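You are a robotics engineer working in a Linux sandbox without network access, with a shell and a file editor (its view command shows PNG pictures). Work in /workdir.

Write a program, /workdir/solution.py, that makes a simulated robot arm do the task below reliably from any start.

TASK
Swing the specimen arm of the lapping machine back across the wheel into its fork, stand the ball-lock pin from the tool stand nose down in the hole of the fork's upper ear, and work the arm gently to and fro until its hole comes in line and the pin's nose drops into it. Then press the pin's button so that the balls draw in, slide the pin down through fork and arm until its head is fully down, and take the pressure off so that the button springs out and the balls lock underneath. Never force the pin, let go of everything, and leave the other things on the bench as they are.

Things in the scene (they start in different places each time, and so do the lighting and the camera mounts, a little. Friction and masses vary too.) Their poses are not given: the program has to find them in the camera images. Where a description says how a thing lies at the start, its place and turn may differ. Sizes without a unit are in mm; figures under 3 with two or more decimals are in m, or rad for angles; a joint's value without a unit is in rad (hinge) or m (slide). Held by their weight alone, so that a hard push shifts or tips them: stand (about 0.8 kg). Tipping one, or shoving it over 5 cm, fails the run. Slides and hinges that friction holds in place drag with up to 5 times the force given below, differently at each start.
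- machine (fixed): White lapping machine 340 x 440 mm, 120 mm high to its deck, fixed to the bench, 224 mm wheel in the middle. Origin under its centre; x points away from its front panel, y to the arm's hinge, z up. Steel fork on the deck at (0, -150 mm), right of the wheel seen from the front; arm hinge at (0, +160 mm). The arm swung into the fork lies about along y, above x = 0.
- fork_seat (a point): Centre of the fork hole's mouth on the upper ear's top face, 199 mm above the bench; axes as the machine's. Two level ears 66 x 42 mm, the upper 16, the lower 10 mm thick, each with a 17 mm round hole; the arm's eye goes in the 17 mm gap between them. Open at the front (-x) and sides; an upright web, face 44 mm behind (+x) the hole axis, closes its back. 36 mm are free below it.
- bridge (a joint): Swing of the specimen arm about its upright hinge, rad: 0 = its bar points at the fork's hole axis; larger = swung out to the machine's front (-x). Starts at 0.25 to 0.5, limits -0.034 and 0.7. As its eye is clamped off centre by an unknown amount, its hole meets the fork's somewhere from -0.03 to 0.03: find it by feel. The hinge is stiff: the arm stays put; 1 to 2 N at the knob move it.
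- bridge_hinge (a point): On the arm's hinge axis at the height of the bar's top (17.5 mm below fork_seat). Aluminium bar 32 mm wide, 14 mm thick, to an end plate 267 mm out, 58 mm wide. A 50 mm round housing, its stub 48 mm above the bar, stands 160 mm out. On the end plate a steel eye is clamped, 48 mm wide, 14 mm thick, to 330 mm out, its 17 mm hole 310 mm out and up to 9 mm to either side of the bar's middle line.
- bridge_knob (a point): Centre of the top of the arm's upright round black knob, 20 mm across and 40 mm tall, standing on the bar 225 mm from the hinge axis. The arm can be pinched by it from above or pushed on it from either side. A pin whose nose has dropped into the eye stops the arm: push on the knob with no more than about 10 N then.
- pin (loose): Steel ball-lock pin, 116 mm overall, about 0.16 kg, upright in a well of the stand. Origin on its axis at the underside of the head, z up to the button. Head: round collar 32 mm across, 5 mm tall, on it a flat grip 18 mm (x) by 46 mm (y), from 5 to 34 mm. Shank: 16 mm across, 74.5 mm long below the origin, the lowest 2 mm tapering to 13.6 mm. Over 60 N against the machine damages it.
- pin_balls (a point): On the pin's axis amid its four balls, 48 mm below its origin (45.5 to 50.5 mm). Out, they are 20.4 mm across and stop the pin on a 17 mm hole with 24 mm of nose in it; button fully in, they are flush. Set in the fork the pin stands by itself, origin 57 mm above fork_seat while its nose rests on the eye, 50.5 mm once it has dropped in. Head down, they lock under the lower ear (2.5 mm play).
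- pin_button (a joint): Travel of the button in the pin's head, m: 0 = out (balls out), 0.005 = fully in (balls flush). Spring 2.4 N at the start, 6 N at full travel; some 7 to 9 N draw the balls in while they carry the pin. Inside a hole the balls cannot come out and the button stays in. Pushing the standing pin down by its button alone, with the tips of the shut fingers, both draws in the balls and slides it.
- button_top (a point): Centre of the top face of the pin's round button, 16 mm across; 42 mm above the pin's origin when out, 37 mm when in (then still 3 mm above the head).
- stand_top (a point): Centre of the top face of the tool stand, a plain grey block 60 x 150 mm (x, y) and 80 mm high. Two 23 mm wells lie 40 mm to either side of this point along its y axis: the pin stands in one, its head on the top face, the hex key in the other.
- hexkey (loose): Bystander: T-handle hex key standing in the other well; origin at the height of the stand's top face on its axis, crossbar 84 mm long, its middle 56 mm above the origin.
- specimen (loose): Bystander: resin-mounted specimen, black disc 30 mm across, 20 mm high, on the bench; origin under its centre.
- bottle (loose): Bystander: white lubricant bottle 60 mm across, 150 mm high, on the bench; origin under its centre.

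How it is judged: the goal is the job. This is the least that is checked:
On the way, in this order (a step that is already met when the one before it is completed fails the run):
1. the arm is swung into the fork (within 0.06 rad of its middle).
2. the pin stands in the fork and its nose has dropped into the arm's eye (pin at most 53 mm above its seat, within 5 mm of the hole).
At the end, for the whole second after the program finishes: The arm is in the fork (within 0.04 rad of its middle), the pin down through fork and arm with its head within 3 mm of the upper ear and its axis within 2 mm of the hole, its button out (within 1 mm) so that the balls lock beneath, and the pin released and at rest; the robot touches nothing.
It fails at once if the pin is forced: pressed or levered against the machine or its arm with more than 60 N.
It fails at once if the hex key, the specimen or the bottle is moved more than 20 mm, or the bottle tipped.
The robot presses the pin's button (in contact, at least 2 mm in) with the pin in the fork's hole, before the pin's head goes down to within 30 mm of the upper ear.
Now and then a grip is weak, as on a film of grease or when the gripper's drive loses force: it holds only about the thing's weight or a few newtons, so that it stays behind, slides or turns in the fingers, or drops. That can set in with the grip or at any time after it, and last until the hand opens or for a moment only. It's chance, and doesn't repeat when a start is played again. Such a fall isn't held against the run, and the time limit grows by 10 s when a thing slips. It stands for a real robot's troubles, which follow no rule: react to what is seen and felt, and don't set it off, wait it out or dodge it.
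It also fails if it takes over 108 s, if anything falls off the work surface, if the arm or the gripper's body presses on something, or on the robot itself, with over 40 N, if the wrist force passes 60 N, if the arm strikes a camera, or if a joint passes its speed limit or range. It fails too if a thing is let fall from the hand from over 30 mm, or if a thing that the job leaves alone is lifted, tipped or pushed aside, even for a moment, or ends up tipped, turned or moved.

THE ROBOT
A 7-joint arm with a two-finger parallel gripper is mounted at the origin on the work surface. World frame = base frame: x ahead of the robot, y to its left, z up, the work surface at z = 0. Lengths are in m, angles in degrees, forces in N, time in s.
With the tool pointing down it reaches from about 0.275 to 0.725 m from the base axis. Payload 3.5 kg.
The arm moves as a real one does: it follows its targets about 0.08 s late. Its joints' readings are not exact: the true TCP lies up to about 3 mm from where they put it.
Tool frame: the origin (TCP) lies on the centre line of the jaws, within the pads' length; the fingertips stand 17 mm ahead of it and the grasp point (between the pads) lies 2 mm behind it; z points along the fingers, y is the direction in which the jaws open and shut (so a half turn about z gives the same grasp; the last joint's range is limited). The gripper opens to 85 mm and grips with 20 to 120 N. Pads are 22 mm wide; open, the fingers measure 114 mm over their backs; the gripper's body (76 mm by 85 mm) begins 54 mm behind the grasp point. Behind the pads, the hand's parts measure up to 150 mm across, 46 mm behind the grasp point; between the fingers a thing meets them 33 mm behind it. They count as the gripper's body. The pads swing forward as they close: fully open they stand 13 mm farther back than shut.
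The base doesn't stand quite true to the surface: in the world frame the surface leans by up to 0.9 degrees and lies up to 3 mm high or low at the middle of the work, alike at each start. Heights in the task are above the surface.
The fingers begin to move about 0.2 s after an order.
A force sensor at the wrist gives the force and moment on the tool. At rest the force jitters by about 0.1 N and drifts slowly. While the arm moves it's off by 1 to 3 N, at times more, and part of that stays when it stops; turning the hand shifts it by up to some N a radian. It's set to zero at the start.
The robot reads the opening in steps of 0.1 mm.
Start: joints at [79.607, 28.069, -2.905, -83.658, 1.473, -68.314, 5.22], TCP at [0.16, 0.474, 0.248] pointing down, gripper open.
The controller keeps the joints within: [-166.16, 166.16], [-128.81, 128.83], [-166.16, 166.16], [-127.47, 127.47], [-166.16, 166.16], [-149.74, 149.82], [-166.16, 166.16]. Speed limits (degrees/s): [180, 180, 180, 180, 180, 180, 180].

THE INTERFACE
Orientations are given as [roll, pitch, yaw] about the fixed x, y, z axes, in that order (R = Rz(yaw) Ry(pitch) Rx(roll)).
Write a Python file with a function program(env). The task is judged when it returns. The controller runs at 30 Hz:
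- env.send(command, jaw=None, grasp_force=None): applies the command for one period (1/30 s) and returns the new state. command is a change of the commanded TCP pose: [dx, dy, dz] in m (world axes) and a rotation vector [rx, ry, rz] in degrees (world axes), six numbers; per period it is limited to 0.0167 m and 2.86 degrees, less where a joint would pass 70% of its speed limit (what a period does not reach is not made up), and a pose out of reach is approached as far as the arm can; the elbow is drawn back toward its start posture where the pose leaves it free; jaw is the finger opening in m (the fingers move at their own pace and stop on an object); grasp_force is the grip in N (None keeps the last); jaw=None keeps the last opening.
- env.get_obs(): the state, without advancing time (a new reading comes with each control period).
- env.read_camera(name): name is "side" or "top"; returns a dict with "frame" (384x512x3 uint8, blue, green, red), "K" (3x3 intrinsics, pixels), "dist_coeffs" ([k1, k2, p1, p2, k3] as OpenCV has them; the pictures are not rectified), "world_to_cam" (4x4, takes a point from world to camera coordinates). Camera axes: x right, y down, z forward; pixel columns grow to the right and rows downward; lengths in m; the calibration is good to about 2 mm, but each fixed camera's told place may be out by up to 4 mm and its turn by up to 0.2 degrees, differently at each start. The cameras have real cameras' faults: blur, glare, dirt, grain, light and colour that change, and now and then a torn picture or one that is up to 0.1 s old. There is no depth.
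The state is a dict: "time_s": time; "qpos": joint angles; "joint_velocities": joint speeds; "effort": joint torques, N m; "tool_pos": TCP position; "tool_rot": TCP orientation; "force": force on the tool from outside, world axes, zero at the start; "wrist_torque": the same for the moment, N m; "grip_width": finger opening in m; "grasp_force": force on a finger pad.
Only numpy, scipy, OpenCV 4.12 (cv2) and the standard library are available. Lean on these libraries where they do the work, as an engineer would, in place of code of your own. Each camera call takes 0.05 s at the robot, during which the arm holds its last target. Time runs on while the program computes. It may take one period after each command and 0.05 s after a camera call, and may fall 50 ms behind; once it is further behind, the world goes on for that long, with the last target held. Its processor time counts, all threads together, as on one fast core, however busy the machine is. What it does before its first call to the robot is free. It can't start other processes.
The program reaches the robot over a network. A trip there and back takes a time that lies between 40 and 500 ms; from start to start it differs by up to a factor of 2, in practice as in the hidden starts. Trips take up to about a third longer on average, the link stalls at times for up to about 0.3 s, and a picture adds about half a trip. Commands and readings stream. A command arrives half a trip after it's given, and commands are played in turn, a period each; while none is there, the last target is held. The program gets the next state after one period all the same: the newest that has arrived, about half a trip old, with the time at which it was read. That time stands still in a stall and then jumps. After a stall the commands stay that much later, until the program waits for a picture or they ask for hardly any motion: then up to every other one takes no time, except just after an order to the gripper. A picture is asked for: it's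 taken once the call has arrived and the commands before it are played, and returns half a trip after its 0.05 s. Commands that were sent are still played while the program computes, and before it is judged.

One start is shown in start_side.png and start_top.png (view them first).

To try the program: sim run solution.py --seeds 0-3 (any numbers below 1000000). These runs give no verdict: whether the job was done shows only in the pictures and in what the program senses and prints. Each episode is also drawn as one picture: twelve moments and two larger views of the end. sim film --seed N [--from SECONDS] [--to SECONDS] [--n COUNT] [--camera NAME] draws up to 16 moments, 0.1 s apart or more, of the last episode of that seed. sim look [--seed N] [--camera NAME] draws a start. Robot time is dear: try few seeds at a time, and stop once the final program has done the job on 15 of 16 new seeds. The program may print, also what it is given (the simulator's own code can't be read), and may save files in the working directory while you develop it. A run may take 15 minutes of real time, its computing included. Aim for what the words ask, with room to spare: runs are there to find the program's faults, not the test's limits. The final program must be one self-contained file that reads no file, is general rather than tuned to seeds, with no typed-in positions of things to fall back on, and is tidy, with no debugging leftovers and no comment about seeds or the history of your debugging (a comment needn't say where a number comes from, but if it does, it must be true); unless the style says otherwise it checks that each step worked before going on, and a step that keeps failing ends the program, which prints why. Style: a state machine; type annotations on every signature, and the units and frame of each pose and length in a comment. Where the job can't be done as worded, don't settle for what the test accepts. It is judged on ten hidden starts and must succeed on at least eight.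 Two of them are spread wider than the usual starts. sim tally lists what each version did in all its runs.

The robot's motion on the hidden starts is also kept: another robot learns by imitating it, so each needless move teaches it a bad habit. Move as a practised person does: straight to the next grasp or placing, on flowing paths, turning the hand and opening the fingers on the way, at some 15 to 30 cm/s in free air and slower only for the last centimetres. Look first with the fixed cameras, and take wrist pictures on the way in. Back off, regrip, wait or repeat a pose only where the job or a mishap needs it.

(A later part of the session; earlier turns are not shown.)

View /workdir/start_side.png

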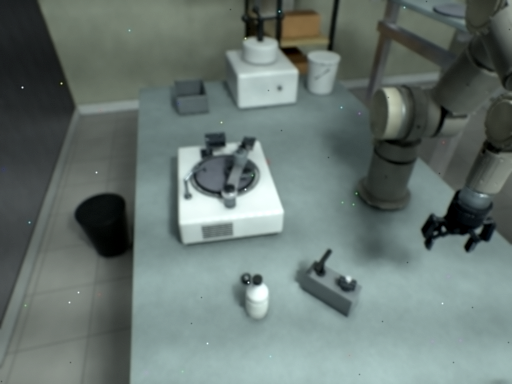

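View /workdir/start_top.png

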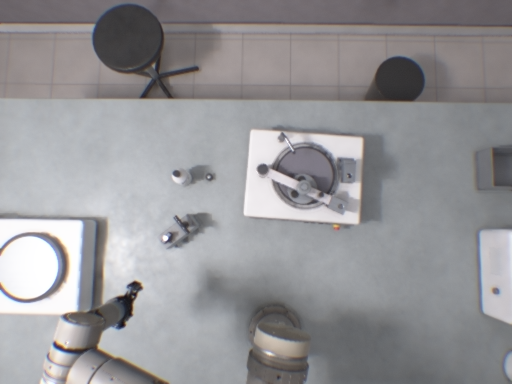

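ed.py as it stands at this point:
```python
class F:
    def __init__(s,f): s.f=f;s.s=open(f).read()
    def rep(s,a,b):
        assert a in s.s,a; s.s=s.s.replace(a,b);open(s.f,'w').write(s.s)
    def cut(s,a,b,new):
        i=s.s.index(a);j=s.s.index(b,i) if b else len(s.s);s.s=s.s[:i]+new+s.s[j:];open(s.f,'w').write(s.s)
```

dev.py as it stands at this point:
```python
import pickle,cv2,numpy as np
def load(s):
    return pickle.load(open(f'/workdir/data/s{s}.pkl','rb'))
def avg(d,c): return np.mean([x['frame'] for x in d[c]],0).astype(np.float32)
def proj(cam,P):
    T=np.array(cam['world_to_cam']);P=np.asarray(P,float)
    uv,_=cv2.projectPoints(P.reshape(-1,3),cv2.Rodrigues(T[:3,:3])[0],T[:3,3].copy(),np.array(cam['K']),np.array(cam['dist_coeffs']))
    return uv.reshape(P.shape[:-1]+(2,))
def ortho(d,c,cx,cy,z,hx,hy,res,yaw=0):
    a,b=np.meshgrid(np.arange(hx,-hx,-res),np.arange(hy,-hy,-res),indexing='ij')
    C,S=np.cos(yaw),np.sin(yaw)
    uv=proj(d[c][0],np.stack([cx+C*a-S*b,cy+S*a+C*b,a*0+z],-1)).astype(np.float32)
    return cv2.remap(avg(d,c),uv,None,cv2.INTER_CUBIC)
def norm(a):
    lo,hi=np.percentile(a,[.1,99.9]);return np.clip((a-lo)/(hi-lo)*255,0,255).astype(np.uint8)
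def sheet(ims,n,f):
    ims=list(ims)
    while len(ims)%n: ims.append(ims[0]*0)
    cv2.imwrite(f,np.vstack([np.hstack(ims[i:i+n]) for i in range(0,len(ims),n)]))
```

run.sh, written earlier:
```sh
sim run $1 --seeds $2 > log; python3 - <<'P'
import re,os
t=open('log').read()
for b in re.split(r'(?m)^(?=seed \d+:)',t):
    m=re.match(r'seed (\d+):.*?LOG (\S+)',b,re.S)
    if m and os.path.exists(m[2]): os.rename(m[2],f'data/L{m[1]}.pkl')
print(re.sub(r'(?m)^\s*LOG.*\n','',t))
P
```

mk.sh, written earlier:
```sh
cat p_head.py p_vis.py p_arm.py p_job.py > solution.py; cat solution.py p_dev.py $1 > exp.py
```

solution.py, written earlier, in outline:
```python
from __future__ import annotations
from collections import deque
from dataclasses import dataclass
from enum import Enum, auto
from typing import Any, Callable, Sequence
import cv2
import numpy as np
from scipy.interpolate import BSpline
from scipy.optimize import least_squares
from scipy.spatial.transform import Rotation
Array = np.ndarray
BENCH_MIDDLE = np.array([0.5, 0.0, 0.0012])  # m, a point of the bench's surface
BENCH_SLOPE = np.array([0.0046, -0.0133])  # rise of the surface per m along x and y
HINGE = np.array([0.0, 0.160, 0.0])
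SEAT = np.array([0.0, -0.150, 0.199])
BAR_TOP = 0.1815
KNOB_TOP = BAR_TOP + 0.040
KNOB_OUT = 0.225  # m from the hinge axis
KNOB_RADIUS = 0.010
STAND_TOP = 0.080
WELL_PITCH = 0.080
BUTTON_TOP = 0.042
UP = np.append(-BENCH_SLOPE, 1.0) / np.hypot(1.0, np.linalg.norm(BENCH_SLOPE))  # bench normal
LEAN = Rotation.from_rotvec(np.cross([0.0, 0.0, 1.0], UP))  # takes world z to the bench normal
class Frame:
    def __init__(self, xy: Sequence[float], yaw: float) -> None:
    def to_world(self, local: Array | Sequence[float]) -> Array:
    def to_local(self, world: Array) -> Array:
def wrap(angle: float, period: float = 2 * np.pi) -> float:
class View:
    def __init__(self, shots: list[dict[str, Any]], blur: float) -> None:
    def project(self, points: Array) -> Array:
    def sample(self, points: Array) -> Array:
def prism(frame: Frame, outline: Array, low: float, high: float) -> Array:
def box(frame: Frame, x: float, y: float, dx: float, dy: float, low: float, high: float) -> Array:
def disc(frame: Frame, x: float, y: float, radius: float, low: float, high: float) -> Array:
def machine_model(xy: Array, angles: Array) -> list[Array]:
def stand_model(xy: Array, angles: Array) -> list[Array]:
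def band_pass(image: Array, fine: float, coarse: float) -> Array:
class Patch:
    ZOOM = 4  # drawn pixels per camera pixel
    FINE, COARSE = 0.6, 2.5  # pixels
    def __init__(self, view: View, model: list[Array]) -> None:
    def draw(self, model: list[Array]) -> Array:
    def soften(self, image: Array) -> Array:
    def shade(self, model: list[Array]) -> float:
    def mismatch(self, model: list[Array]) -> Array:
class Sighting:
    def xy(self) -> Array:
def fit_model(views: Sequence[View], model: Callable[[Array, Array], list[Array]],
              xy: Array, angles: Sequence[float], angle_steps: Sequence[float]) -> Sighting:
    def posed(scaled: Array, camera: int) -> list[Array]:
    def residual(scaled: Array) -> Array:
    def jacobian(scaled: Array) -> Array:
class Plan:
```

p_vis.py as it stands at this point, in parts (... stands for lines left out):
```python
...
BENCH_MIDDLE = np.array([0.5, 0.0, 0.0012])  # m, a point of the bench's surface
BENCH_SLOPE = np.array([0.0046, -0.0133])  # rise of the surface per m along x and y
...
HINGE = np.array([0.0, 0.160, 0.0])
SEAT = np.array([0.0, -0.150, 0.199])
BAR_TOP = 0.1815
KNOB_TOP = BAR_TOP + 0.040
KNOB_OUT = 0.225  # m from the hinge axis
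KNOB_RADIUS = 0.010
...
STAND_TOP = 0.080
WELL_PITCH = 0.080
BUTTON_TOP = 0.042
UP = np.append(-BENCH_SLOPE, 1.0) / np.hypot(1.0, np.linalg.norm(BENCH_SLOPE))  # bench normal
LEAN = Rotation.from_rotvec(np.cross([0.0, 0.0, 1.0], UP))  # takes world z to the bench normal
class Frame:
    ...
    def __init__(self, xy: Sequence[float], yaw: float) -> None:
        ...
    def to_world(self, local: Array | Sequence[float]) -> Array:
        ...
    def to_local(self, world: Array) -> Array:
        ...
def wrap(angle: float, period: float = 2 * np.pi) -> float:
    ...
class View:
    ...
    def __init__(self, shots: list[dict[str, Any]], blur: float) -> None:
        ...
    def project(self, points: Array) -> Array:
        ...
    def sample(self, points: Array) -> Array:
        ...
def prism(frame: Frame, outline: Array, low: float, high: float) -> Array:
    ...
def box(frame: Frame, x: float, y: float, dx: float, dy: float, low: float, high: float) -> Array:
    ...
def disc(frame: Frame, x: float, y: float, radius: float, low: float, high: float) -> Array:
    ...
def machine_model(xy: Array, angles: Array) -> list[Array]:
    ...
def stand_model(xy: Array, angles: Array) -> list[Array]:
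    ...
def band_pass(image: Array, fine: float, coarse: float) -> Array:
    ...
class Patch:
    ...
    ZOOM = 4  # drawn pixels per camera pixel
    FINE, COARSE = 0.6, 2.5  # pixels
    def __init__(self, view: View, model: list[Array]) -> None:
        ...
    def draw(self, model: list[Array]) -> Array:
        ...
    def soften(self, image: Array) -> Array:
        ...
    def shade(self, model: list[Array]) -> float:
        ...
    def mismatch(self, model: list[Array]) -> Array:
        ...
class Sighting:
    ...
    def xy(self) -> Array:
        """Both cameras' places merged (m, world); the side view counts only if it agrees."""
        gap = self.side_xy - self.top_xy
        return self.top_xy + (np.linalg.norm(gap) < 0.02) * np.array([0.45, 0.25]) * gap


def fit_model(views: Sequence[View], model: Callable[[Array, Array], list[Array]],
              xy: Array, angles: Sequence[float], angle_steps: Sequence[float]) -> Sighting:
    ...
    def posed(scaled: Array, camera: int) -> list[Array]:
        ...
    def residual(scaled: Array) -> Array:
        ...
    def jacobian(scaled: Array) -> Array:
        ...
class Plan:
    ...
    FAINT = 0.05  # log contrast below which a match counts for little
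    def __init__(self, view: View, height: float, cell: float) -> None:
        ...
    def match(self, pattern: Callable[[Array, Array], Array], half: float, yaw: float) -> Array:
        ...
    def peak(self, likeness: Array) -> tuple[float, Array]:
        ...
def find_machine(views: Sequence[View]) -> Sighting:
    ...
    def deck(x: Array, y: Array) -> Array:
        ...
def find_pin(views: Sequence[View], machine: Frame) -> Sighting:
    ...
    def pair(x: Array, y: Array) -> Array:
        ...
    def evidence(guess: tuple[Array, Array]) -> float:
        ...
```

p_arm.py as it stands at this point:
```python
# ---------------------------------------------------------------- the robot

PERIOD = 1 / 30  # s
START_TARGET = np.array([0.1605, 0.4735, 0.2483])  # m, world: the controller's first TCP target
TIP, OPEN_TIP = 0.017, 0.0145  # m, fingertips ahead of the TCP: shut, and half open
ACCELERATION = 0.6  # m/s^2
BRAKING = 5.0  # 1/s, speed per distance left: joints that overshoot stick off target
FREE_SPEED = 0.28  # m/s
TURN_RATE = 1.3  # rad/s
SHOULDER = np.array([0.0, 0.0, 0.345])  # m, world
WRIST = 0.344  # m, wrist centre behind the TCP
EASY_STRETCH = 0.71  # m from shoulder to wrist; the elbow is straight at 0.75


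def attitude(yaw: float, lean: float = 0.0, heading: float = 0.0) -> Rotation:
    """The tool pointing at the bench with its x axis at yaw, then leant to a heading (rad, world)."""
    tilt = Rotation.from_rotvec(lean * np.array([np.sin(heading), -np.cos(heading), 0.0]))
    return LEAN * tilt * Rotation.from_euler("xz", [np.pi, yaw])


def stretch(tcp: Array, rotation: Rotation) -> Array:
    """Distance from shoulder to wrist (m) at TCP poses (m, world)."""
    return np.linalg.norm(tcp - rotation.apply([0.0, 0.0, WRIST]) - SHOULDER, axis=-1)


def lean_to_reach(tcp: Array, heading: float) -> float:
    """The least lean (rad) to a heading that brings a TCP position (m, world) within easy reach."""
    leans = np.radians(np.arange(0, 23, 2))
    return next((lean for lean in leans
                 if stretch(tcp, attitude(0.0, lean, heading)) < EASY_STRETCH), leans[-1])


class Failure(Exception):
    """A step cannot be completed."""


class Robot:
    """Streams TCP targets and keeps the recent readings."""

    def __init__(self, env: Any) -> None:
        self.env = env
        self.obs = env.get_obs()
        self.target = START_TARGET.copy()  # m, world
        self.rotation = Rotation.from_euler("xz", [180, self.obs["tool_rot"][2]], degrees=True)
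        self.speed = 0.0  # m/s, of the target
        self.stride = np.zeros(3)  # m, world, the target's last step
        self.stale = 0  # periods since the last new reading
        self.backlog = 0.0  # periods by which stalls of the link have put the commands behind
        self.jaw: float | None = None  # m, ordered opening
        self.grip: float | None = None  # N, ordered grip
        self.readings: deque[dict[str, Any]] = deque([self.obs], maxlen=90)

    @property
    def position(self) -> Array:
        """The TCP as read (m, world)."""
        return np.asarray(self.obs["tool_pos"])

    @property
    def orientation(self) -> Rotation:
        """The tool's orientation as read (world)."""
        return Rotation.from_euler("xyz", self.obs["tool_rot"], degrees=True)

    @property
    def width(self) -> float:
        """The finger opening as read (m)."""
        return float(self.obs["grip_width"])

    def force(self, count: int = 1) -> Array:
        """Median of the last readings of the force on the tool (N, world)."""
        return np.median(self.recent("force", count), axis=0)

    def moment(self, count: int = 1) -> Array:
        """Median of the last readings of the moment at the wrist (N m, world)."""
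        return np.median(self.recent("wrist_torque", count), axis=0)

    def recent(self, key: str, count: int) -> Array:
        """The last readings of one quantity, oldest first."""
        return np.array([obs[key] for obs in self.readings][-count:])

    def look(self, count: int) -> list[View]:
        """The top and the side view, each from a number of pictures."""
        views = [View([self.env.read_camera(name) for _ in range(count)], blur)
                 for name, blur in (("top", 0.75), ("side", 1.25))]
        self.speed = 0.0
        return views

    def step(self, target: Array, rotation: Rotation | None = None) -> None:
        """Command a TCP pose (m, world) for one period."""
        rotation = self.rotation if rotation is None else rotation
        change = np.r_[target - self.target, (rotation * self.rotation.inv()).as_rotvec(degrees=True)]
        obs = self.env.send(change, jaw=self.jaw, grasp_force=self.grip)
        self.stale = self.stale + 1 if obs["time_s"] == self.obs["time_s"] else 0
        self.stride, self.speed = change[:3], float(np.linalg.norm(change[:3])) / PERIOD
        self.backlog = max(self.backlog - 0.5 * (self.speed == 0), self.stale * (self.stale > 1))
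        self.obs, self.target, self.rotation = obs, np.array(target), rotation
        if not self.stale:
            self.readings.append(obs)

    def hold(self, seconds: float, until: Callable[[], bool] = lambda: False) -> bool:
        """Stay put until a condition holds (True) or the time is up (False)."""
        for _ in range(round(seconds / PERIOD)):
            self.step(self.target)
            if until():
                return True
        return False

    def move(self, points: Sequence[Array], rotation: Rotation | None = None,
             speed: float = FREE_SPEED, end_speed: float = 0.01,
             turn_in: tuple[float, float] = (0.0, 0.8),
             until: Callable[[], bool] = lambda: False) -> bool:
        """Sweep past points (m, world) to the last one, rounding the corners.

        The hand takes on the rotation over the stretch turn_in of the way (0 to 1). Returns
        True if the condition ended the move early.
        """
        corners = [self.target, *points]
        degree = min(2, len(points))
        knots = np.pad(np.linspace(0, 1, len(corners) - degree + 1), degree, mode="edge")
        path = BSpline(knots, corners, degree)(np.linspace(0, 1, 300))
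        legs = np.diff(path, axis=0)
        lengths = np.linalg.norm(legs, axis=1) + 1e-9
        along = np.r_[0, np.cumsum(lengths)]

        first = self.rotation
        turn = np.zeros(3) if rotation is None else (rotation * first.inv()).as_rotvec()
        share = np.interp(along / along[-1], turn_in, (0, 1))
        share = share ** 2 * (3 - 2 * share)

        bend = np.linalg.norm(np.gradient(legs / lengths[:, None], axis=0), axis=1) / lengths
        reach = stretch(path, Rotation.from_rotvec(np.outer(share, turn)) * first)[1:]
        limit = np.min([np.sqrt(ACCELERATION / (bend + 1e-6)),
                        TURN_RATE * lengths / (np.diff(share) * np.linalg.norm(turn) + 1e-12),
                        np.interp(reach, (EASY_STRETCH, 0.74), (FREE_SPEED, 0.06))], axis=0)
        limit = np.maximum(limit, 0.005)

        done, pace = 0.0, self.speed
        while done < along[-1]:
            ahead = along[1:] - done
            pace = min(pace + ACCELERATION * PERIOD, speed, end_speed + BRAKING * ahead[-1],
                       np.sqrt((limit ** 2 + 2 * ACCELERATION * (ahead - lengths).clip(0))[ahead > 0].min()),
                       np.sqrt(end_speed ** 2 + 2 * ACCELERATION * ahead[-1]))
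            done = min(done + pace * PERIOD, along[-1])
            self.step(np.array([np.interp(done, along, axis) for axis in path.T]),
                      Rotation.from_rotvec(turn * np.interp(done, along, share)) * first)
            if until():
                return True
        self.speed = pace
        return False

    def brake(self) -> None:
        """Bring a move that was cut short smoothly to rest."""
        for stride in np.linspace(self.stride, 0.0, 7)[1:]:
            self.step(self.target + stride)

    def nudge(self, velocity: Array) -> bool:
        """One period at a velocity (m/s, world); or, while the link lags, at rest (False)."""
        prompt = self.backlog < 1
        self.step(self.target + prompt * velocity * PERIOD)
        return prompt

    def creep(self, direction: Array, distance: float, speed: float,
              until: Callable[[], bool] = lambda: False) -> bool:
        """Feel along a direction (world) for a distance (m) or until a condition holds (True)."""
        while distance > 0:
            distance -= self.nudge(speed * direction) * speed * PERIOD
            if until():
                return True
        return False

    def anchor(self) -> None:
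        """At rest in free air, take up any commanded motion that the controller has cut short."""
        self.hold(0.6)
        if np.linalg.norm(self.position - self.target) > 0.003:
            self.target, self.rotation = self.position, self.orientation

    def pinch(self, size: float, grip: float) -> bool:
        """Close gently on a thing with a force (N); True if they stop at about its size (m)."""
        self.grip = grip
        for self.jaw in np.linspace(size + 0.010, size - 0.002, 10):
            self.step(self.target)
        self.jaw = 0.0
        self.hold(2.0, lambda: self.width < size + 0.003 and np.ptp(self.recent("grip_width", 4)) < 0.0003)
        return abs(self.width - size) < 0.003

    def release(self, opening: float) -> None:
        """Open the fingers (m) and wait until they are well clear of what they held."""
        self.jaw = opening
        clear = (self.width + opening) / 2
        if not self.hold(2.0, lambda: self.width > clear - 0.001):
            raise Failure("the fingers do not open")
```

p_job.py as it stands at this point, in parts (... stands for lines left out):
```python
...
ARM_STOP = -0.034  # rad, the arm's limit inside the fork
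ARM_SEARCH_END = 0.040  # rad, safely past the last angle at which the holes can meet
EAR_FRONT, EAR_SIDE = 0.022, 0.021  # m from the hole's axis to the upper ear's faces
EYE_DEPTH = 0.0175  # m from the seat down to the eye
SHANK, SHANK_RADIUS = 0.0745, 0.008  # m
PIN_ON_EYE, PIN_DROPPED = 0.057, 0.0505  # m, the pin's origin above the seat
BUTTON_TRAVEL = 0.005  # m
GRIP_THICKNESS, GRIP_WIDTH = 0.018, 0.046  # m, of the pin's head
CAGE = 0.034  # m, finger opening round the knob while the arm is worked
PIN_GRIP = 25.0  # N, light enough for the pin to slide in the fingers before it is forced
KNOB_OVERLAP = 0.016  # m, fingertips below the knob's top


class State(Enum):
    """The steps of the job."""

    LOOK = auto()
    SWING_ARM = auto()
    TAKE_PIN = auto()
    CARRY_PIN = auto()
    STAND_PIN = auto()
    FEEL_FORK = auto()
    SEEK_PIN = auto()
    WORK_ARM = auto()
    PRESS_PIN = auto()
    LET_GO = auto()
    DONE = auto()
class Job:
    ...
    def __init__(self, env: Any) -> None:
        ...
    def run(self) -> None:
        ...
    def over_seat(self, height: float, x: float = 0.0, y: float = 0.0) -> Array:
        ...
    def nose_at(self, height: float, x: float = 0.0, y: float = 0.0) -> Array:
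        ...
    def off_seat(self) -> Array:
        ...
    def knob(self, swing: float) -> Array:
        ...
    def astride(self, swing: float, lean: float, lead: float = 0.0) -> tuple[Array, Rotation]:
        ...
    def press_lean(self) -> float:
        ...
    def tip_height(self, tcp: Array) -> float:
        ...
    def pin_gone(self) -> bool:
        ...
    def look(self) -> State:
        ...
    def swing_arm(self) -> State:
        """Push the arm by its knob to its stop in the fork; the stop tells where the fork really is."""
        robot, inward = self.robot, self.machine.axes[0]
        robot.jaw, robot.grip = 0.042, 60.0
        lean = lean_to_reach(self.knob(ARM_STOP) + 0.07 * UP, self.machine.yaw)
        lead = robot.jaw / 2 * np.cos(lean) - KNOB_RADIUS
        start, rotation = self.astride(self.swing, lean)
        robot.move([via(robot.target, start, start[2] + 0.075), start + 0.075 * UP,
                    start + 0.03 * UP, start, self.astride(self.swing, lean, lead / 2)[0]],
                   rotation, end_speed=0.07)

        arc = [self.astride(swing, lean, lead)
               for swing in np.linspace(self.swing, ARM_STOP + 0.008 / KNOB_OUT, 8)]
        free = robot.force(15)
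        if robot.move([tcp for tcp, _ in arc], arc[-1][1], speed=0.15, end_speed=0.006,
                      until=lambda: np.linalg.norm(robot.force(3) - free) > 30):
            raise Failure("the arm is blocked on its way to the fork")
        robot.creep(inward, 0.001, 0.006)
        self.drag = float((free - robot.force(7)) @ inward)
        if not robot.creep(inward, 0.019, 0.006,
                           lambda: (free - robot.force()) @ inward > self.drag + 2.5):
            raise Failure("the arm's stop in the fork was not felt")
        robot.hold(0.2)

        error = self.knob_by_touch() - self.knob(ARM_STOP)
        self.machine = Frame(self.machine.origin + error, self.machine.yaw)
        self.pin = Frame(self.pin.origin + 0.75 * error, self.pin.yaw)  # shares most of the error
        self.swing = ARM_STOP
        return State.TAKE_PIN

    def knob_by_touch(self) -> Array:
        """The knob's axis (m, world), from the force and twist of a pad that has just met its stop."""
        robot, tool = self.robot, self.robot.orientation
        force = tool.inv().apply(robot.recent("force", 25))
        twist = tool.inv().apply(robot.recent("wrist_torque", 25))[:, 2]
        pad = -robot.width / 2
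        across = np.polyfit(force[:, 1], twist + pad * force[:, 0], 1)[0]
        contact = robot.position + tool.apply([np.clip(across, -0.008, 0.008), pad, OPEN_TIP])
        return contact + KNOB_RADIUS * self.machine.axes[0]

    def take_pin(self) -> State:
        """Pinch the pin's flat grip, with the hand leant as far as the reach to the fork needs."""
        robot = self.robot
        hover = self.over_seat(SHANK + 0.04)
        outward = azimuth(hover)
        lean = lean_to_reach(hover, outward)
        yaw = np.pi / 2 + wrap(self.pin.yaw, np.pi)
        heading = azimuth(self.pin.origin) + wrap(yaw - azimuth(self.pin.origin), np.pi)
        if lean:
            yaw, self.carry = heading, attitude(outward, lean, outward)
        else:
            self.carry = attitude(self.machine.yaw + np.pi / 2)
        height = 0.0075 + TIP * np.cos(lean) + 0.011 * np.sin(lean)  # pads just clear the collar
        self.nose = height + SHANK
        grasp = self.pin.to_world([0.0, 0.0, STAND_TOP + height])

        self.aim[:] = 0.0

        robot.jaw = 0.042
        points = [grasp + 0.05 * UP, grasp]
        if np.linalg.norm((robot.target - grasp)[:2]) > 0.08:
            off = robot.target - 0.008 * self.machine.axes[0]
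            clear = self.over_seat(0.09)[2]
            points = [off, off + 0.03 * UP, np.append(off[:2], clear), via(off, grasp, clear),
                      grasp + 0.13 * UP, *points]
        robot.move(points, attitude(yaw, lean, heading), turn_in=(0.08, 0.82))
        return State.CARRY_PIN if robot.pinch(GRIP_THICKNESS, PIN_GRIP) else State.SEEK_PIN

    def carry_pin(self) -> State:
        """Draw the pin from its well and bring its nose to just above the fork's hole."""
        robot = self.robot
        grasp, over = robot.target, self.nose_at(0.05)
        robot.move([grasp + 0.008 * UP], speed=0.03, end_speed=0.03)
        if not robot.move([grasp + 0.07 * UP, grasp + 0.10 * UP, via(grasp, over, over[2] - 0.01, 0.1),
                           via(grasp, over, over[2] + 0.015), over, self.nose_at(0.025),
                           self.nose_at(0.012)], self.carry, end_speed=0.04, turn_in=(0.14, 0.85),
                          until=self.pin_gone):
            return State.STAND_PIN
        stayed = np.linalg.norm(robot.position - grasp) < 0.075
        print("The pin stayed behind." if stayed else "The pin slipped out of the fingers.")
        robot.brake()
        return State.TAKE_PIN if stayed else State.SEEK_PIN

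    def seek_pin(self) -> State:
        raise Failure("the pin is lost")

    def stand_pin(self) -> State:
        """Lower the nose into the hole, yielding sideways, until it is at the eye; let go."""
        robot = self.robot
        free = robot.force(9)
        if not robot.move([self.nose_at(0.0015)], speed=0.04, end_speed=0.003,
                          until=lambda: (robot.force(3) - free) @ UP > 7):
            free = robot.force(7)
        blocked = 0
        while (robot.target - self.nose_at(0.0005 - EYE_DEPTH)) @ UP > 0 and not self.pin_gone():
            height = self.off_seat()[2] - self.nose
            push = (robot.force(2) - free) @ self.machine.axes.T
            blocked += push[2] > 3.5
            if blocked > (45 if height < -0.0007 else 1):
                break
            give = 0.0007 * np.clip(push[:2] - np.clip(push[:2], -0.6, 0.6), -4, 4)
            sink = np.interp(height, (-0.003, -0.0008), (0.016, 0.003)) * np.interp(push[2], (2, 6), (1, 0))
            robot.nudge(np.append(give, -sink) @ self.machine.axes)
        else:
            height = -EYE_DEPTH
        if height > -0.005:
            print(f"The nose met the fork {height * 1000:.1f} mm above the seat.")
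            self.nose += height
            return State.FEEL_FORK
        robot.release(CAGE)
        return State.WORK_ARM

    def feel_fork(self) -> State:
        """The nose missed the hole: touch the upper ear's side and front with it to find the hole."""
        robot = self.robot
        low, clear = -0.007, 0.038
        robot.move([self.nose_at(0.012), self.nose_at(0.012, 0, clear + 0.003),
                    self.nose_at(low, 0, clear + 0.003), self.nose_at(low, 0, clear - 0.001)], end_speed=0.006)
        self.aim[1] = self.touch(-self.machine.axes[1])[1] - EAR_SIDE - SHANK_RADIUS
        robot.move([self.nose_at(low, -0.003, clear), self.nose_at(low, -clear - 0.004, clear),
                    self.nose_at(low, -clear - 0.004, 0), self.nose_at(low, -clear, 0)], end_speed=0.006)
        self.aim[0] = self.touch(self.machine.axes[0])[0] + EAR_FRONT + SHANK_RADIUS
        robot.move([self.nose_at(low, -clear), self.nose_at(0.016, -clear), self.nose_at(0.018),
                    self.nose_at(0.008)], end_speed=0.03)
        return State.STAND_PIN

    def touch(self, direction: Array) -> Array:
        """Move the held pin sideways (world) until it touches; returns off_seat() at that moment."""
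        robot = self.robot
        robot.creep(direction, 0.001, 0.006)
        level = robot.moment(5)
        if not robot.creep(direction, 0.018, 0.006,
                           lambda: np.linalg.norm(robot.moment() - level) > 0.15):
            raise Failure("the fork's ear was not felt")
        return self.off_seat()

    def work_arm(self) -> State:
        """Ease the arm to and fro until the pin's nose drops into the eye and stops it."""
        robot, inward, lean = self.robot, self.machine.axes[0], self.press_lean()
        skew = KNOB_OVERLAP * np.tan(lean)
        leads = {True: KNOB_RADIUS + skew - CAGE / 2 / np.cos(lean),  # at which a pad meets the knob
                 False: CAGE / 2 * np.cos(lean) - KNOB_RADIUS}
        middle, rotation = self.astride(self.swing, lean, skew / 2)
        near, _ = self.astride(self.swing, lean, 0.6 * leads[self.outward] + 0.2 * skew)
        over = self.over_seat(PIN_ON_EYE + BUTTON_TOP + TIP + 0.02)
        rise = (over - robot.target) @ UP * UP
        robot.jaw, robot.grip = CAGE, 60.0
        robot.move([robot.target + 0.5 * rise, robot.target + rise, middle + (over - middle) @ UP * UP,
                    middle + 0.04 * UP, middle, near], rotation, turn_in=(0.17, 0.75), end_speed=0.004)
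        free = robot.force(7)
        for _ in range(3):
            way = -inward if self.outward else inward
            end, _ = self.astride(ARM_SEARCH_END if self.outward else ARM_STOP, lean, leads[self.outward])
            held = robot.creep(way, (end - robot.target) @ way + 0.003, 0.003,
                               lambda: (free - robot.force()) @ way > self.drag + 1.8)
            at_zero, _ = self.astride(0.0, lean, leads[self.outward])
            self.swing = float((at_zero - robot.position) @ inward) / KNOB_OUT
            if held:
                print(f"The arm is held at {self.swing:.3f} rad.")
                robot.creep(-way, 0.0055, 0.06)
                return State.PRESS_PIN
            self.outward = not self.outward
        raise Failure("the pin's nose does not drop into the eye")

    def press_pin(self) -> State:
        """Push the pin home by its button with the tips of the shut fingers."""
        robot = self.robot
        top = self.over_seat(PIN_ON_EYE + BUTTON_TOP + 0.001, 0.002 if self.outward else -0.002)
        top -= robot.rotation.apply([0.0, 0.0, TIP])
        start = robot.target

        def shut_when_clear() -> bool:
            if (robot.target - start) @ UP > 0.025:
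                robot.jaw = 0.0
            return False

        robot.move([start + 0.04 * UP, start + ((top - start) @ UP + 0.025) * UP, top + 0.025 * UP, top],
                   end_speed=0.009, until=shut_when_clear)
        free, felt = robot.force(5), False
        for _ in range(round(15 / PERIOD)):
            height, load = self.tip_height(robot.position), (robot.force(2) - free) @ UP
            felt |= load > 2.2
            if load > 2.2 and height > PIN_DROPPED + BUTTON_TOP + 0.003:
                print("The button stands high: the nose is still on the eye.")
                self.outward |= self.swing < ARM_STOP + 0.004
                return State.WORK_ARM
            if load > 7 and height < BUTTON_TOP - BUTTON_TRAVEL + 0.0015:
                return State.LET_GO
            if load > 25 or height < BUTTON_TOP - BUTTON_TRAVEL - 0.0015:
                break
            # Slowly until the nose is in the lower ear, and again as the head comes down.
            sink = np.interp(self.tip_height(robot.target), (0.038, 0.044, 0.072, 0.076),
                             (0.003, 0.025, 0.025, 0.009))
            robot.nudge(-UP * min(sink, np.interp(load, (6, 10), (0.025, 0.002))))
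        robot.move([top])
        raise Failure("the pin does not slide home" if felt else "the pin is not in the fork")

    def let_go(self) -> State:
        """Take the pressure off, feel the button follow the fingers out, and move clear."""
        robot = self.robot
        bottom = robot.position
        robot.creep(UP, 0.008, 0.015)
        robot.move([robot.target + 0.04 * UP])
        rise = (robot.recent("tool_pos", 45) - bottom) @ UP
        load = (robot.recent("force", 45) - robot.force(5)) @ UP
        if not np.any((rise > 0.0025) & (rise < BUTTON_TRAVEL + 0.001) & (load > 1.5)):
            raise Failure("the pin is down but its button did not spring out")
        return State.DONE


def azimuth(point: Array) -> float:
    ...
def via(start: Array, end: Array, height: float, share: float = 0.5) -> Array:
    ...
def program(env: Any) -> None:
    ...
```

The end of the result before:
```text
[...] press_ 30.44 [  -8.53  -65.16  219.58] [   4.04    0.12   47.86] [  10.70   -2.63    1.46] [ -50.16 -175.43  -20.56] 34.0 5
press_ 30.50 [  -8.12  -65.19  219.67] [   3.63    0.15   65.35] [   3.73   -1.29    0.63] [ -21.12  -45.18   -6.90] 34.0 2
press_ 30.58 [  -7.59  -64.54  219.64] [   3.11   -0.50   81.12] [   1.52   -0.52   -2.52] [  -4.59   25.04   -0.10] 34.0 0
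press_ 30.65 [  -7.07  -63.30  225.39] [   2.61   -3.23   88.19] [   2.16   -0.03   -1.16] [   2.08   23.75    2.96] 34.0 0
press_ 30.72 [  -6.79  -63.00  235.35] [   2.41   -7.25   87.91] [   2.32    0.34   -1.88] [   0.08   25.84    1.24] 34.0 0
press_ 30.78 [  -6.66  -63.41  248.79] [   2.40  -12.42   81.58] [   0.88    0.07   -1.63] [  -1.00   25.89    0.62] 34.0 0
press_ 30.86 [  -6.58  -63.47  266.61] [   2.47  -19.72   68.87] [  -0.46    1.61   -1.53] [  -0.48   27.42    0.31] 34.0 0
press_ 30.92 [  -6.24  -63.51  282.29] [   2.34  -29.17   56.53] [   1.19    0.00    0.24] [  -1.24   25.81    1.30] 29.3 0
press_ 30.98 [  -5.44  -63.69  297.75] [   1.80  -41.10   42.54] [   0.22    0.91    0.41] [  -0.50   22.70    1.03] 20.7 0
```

```bash
cd /workdir; python3 - <<'E'
from ed import F
f=F('p_vis.py')
f.rep("[0.45, 0.25]","[0.55, 0.3]")
f.s+='''def button_shows(top: View, pin: Sighting) -> bool:
    """Whether the top view has a bright button in a dark head where the pin was fitted."""
    frame, height = Frame(pin.top_xy, 0.0), STAND_TOP + BUTTON_TOP
    button, head = (np.median(top.sample(disc(frame, 0, 0, radius, height, height)))
                    for radius in (0.003, 0.014))
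    return bool(button > 1.15 * head)


''';f.rep("def wrap","def wrap")
f=F('p_arm.py')
f.cut("    return next((lean","class Failure",'''    return min(leans, key=lambda lean: max(stretch(tcp, attitude(0.0, lean, heading)), EASY_STRETCH))


''')
f.rep("        self.hold(0.6)\n","")
f.rep("At rest in free air, take","At rest, take")
f.rep('''        for self.jaw in np.linspace(size + 0.010, size - 0.002, 10):
''','''        for opening in np.linspace(size + 0.010, size - 0.002, 12):
            self.jaw = float(opening)
''')
f.rep("Close gently on a thing with a force (N); True if they stop at about its size (m).","Close the fingers gently, to a force (N); True if they stop at about the size (m).")
f.rep('''            pace = min(pace + ACCELERATION * PERIOD, speed, end_speed + BRAKING * ahead[-1],
                       np.sqrt((limit ** 2 + 2 * ACCELERATION * (ahead - lengths).clip(0))[ahead > 0].min()),
''','''            allowed = np.sqrt(limit ** 2 + 2 * ACCELERATION * (ahead - lengths).clip(0))
            pace = min(pace + ACCELERATION * PERIOD, speed, allowed[ahead > 0].min(),
                       end_speed + BRAKING * ahead[-1],
''')
f=F('p_job.py')
f.rep("np.clip(across, -0.008, 0.008)","np.clip(across, -PAD_HALF, PAD_HALF)")
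F('p_arm.py').rep("ACCELERATION = ","PAD_HALF = 0.011  # m, half a pad's width\nACCELERATION = ")
f.cut("    def take_pin","    def touch",'''    def take_pin(self) -> State:
        """Pinch the pin's flat grip, the hand leant along it as far as the robot's reach needs."""
        robot = self.robot
        hover, head = self.over_seat(SHANK + 0.04), self.pin.to_world([0.0, 0.0, STAND_TOP])
        yaw = np.pi / 2 + wrap(self.pin.yaw, np.pi)
        heading = azimuth(head) + wrap(yaw - azimuth(head), np.pi)
        lean = max(lean_to_reach(hover, azimuth(hover)), min(lean_to_reach(head, heading), 0.2))
        if lean:
            yaw, self.carry = heading, attitude(azimuth(hover), lean, azimuth(hover))
        else:
            self.carry = attitude(self.machine.yaw + np.pi / 2)
        height = 0.0075 + TIP * np.cos(lean) + PAD_HALF * np.sin(lean)  # pads just clear the collar
        self.nose, self.aim = height + SHANK, np.zeros(2)
        grasp = head + height * UP

        robot.jaw = WIDE
        points = [grasp + 0.04 * UP, grasp]
        if np.linalg.norm((robot.target - grasp)[:2]) > 0.08:
            off = robot.target - 0.008 * self.machine.axes[0]
            clear = self.over_seat(0.09)[2]
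            points = [off, off + 0.03 * UP, np.append(off[:2], clear), via(off, grasp, clear),
                      grasp + 0.14 * UP, *points]
        robot.move(points, attitude(yaw, lean, heading), turn_in=(0.08, 0.82))
        if robot.pinch(GRIP_THICKNESS, PIN_GRIP):
            robot.anchor()
            return State.CARRY_PIN
        print(f"The fingers stopped at {robot.width * 1000:.1f} mm, not on the pin's grip.")
        return State.SEEK_PIN

    def carry_pin(self) -> State:
        """Draw the pin from its well and bring its nose to just above the fork's hole."""
        robot = self.robot
        grasp, over = robot.target, self.nose_at(0.05)
        robot.move([grasp + 0.008 * UP], speed=0.03, end_speed=0.03)
        way = [grasp + 0.07 * UP, grasp + 0.12 * UP, via(grasp, over, over[2] - 0.01, 0.1),
               via(grasp, over, over[2] + 0.015), over, self.nose_at(0.025), self.nose_at(0.012)]
        if not robot.move(way, self.carry, end_speed=0.04, turn_in=(0.14, 0.85), until=self.pin_gone):
            return State.STAND_PIN
        lost_at = robot.position
        print("The pin slipped out of the fingers.")
        robot.brake()
        robot.release(WIDE)
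        if np.linalg.norm(lost_at - grasp) < 0.075:
            return State.TAKE_PIN
        return State.WORK_ARM if np.linalg.norm((lost_at - over)[:2]) < 0.003 else State.SEEK_PIN

    def seek_pin(self) -> State:
        """Draw the hand out of the cameras' way and see whether the pin stands in its well."""
        robot = self.robot
        robot.release(WIDE)
        height = max(robot.target[2], START_TARGET[2])
        robot.move([np.append(robot.target[:2], height + 0.02), via(robot.target, START_TARGET, height),
                    START_TARGET], attitude(azimuth(START_TARGET)), turn_in=(0.2, 1.0))
        views = robot.look(3)
        pin = find_pin(views, self.machine)
        if not button_shows(views[0], pin):
            raise Failure("the pin has fallen outside its stand, and I cannot set a lying pin upright")
        if np.linalg.norm(pin.xy - self.pin.origin[:2]) < 0.015:
            self.pin = Frame(self.pin.origin, pin.angles[1])  # the same well, already placed by touch
        else:
            self.pin = Frame(pin.xy, pin.angles[1])
        return State.TAKE_PIN

    def stand_pin(self) -> State:
        """Lower the nose into the hole, yielding sideways, until it is at the eye; let go."""
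        robot = self.robot
        free = robot.force(9)
        if not robot.move([self.nose_at(0.0015)], speed=0.04, end_speed=0.003,
                          until=lambda: (robot.force(3) - free) @ UP > 7):
            free = robot.force(7)
        blocked = 0
        while (robot.target - self.nose_at(0.0005 - EYE_DEPTH)) @ UP > 0 and not self.pin_gone():
            height = self.off_seat()[2] - self.nose
            push = (robot.force(2) - free) @ self.machine.axes.T
            blocked += push[2] > 3.5
            on_taper = -0.005 < height < -0.0007
            if blocked > (45 if on_taper else 1):
                if height > -0.005 and not self.slid_into_hole():
                    return State.FEEL_FORK
                break
            give = 0.0007 * np.clip(push[:2] - np.clip(push[:2], -0.6, 0.6), -4, 4)
            sink = np.interp(height, (-0.003, -0.0008), (0.016, 0.003))
            robot.nudge(np.append(give, -sink * np.interp(push[2], (2, 6), (1, 0))) @ self.machine.axes)
        robot.release(CAGE)
        return State.WORK_ARM

    def slid_into_hole(self) -> bool:
        """The nose stopped early: is it on the ear, or in the hole with the pin low in the fingers?"""
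        robot, side = self.robot, self.machine.axes[1]
        if abs(self.off_seat()[2] - self.nose) < 0.001:
            return False
        robot.hold(0.4)
        stop, self.nose = robot.position, self.off_seat()[2]
        robot.move([stop + 0.006 * UP])
        robot.hold(0.4)
        level = robot.moment(3)
        if not robot.creep(side, 0.006, 0.005, lambda: np.linalg.norm(robot.moment(2) - level) > 0.3):
            return False
        robot.move([stop + 0.001 * UP], speed=0.02)
        robot.hold(0.2)
        return True

    def feel_fork(self) -> State:
        """The nose missed the hole: touch the upper ear's side and front with it to find the hole."""
        robot, at = self.robot, self.nose_at
        low, near, far = -0.007, 0.038, 0.042
        robot.move([at(0.012), at(0.012, 0, far), at(low, 0, far), at(low, 0, near)], end_speed=0.006)
        self.aim[1] = self.touch(-self.machine.axes[1])[1] - EAR_SIDE - SHANK_RADIUS
        robot.move([at(low, -0.003, near), at(low, -far, near), at(low, -far), at(low, -near)],
                   end_speed=0.006)
        self.aim[0] = self.touch(self.machine.axes[0])[0] + EAR_FRONT + SHANK_RADIUS
        robot.move([at(low, -near), at(0.016, -near), at(0.018), at(0.008)], end_speed=0.03)
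        return State.STAND_PIN

''')
f.rep("robot.jaw, robot.grip = 0.042, 60.0","robot.jaw, robot.grip = WIDE, PUSH_GRIP")
f.rep("CAGE, 60.0","CAGE, PUSH_GRIP")
f.rep("GRIP_THICKNESS, GRIP_WIDTH = 0.018, 0.046  # m, of the pin's head\n","GRIP_THICKNESS = 0.018  # m, of the pin's head\nWIDE = 0.042  # m, finger opening for things that only the cameras have placed\n")
f.rep("KNOB_OVERLAP =","PUSH_GRIP = 60.0  # N, keeps the fingers firm while they push\nKNOB_OVERLAP =")
f.rep('''        raise Failure("the pin does not slide home" if felt else "the pin is not in the fork")
''','''        if not felt:
            raise Failure("the pin is not in the fork")
        print("The pin does not slide home: easing the arm the other way.")
        self.outward = not self.outward
        return State.WORK_ARM
''')
f.cut("        if not np.any((rise","        return State.DONE",'''        spring = load[(rise > 0.0015) & (rise < BUTTON_TRAVEL - 0.001)]
        if spring.size and spring.max() < 1.5:
            print("The button did not spring out.")
            return State.PRESS_PIN
''')
E
cat > h2.py <<'E'
import os
_send=Rec.send
def send(s,c,**k):
    if not hasattr(s,'mode'):
        q=open('/workdir/modes').read().split();s.mode=q[0];open('/workdir/modes','w').write(' '.join(q[1:]+q[:1]));s.n={};print('MODE',s.mode);s.done=False
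    s.n[s.tag]=s.n.get(s.tag,0)+1;j=s.job
    if s.tag=='carry_pin' and not s.done:
        if s.n[s.tag]==1:s.z=j.robot.target[2]
        up=j.robot.target[2]-s.z
        if s.mode=='stay':
            if up<.028:k['jaw']=.0195
            else:s.done=True
        if s.mode=='fall' and up>.03:
            k['jaw']=.021;s.k=getattr(s,'k',0)+1;s.done=s.k>8
        if s.mode=='drop' and j.robot.target[1]<.15:
            k['jaw']=.021;s.k=getattr(s,'k',0)+1;s.done=s.k>8
    return _send(s,c,**k)
Rec.send=send
_pinch=Robot.pinch
def pinch(r,a,b):
    if r.env.mode.startswith('slid'):
        r.move([r.target+.016*UP]);r.hold(.3)
    return _pinch(r,a,b)
Robot.pinch=pinch
def hook(j,n,r):
    m=getattr(j.robot.env,'mode','')
    if m=='slidmiss' and n=='take_pin': j.aim+=.003
    if m=='false':
        if n=='stand_pin': j.d0=j.drag;j.drag=-.3
        if n=='work_arm': j.drag=j.d0
    return r
E
bash mk.sh h2.py; python3 - <<'E'
from dev import *
import solution as V
R=pickle.load(open('R.pkl','rb'));o=[]
for s in range(24):
    t=V.View(load(s)['top'][:3],.75);f=V.Frame(R[s][1].top_xy,0);a,b=(np.median(t.sample(V.disc(f,0,0,r,.122,.122))) for r in(.003,.014));o.append(round(float(a/b),2))
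print(sorted(o))
E
for p in "stay 15" "fall 16" "slid 17" "slidmiss 18" "false 19"; do set -- $p; echo $1 > modes; bash run.sh exp.py $2; done; sim tally | tail -2
```

```text
[1.48, 1.6, 1.64, 1.66, 1.7, 1.8, 1.91, 1.93, 1.98, 2.04, 2.09, 2.09, 2.11, 2.17, 2.2, 2.24, 2.36, 2.38, 2.43, 2.44, 2.59, 2.7, 2.73, 2.95]
seed 15: ran (51.64 s, 2.55 s) | {'wrist_N': 20.44, 'joint_speed': 0.49} | 0.0 LOOK | 0.0 SWING_ARM | MODE stay | corr [ 1.8 -2.7  0. ] | 12.2 TAKE_PIN | 17.1 CARRY_PIN | The pin slipped out of the fingers. | 19.2 SEEK_PIN | 21.0 TAKE_PIN | 28.1 CARRY_PIN | 32.2 STAND_PIN | 36.5 WORK_ARM | The arm is held at -0.015 rad. | 41.9 PRESS_PIN | 48.9 LET_GO | Done
     xy/z N: swing 10/7, take_ 18/14, carry 3/6, seek_ 3/3, stand 4/3, work_ 7/4, press 9/8, let_g 3/14  min grip 0
seed 16: ran (57.71 s, 2.87 s) | {'wrist_N': 15.28, 'joint_speed': 0.61} | 0.0 LOOK | 0.0 SWING_ARM | MODE fall | corr [ 2.4  5.4 -0.1] | 10.6 TAKE_PIN | 15.4 CARRY_PIN | The pin slipped out of the fingers. | 17.4 SEEK_PIN | 19.2 TAKE_PIN | 25.0 CARRY_PIN | 29.2 STAND_PIN | 31.0 FEEL_FORK | aim [ 2.2 -4.1] | 38.7 STAND_PIN | 42.2 WORK_ARM | The arm is held at -0.020 rad. | 47.9 PRESS_PIN | 54.9 LET_GO | Done
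     xy/z N: swing 10/4, take_ 14/10, carry 5/5, seek_ 4/3, stand 3/3, feel_ 5/8, work_ 5/4, press 8/8, let_g 4/12  min grip 0
seed 17: ran (44.05 s, 1.76 s) | {'wrist_N': 18.67, 'joint_speed': 0.29} | 0.0 LOOK | 0.0 SWING_ARM | MODE slid | corr [ 1.7 -6.6  0.1] | 10.9 TAKE_PIN | 16.8 CARRY_PIN | 21.1 STAND_PIN | 27.5 WORK_ARM | The arm is held at -0.001 rad. | 33.9 PRESS_PIN | 41.2 LET_GO | Done
     xy/z N: swing 14/5, take_ 18/9, carry 4/4, stand 5/15, work_ 9/4, press 12/9, let_g 4/16  min grip 26
seed 18: ran (30.35 s, 1.81 s) | {'wrist_N': 46.98, 'joint_speed': 0.37} | 0.0 LOOK | 0.0 SWING_ARM | MODE slidmiss | corr [ 1.3 -7.   0.1] | 11.2 TAKE_PIN | 17.1 CARRY_PIN | 21.5 STAND_PIN | 24.4 FEEL_FORK | Gave up in FEEL_FORK: the fork's ear was not felt
     xy/z N: swing 13/5, take_ 17/9, carry 5/5, stand 7/47, feel_ 3/3  min grip 25
seed 19: ran (46.3 s, 1.68 s) | {'wrist_N': 14.56, 'joint_speed': 0.37} | 0.0 LOOK | 0.0 SWING_ARM | MODE false | corr [-3.1 -3.8  0. ] | 9.5 TAKE_PIN | 13.8 CARRY_PIN | 17.6 STAND_PIN | 21.8 WORK_ARM | The arm is held at -0.030 rad. | 26.5 PRESS_PIN | The button stands high: the nose is still on the eye. | 29.0 WORK_ARM | The arm is held at 0.021 rad. | 36.4 PRESS_PIN | 43.4 LET_GO | Done
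     xy/z N: swing 8/4, take_ 14/9, carry 4/5, stand 2/10, work_ 7/9, press 10/7, let_g 3/12  min grip 13
version 8, exp.py: 5 runs, on seeds 15-19; peak wrist force 47 N, highest fall 19 mm, largest shift of a thing to be left alone 2 mm
The program as it stands hasn't run.
```

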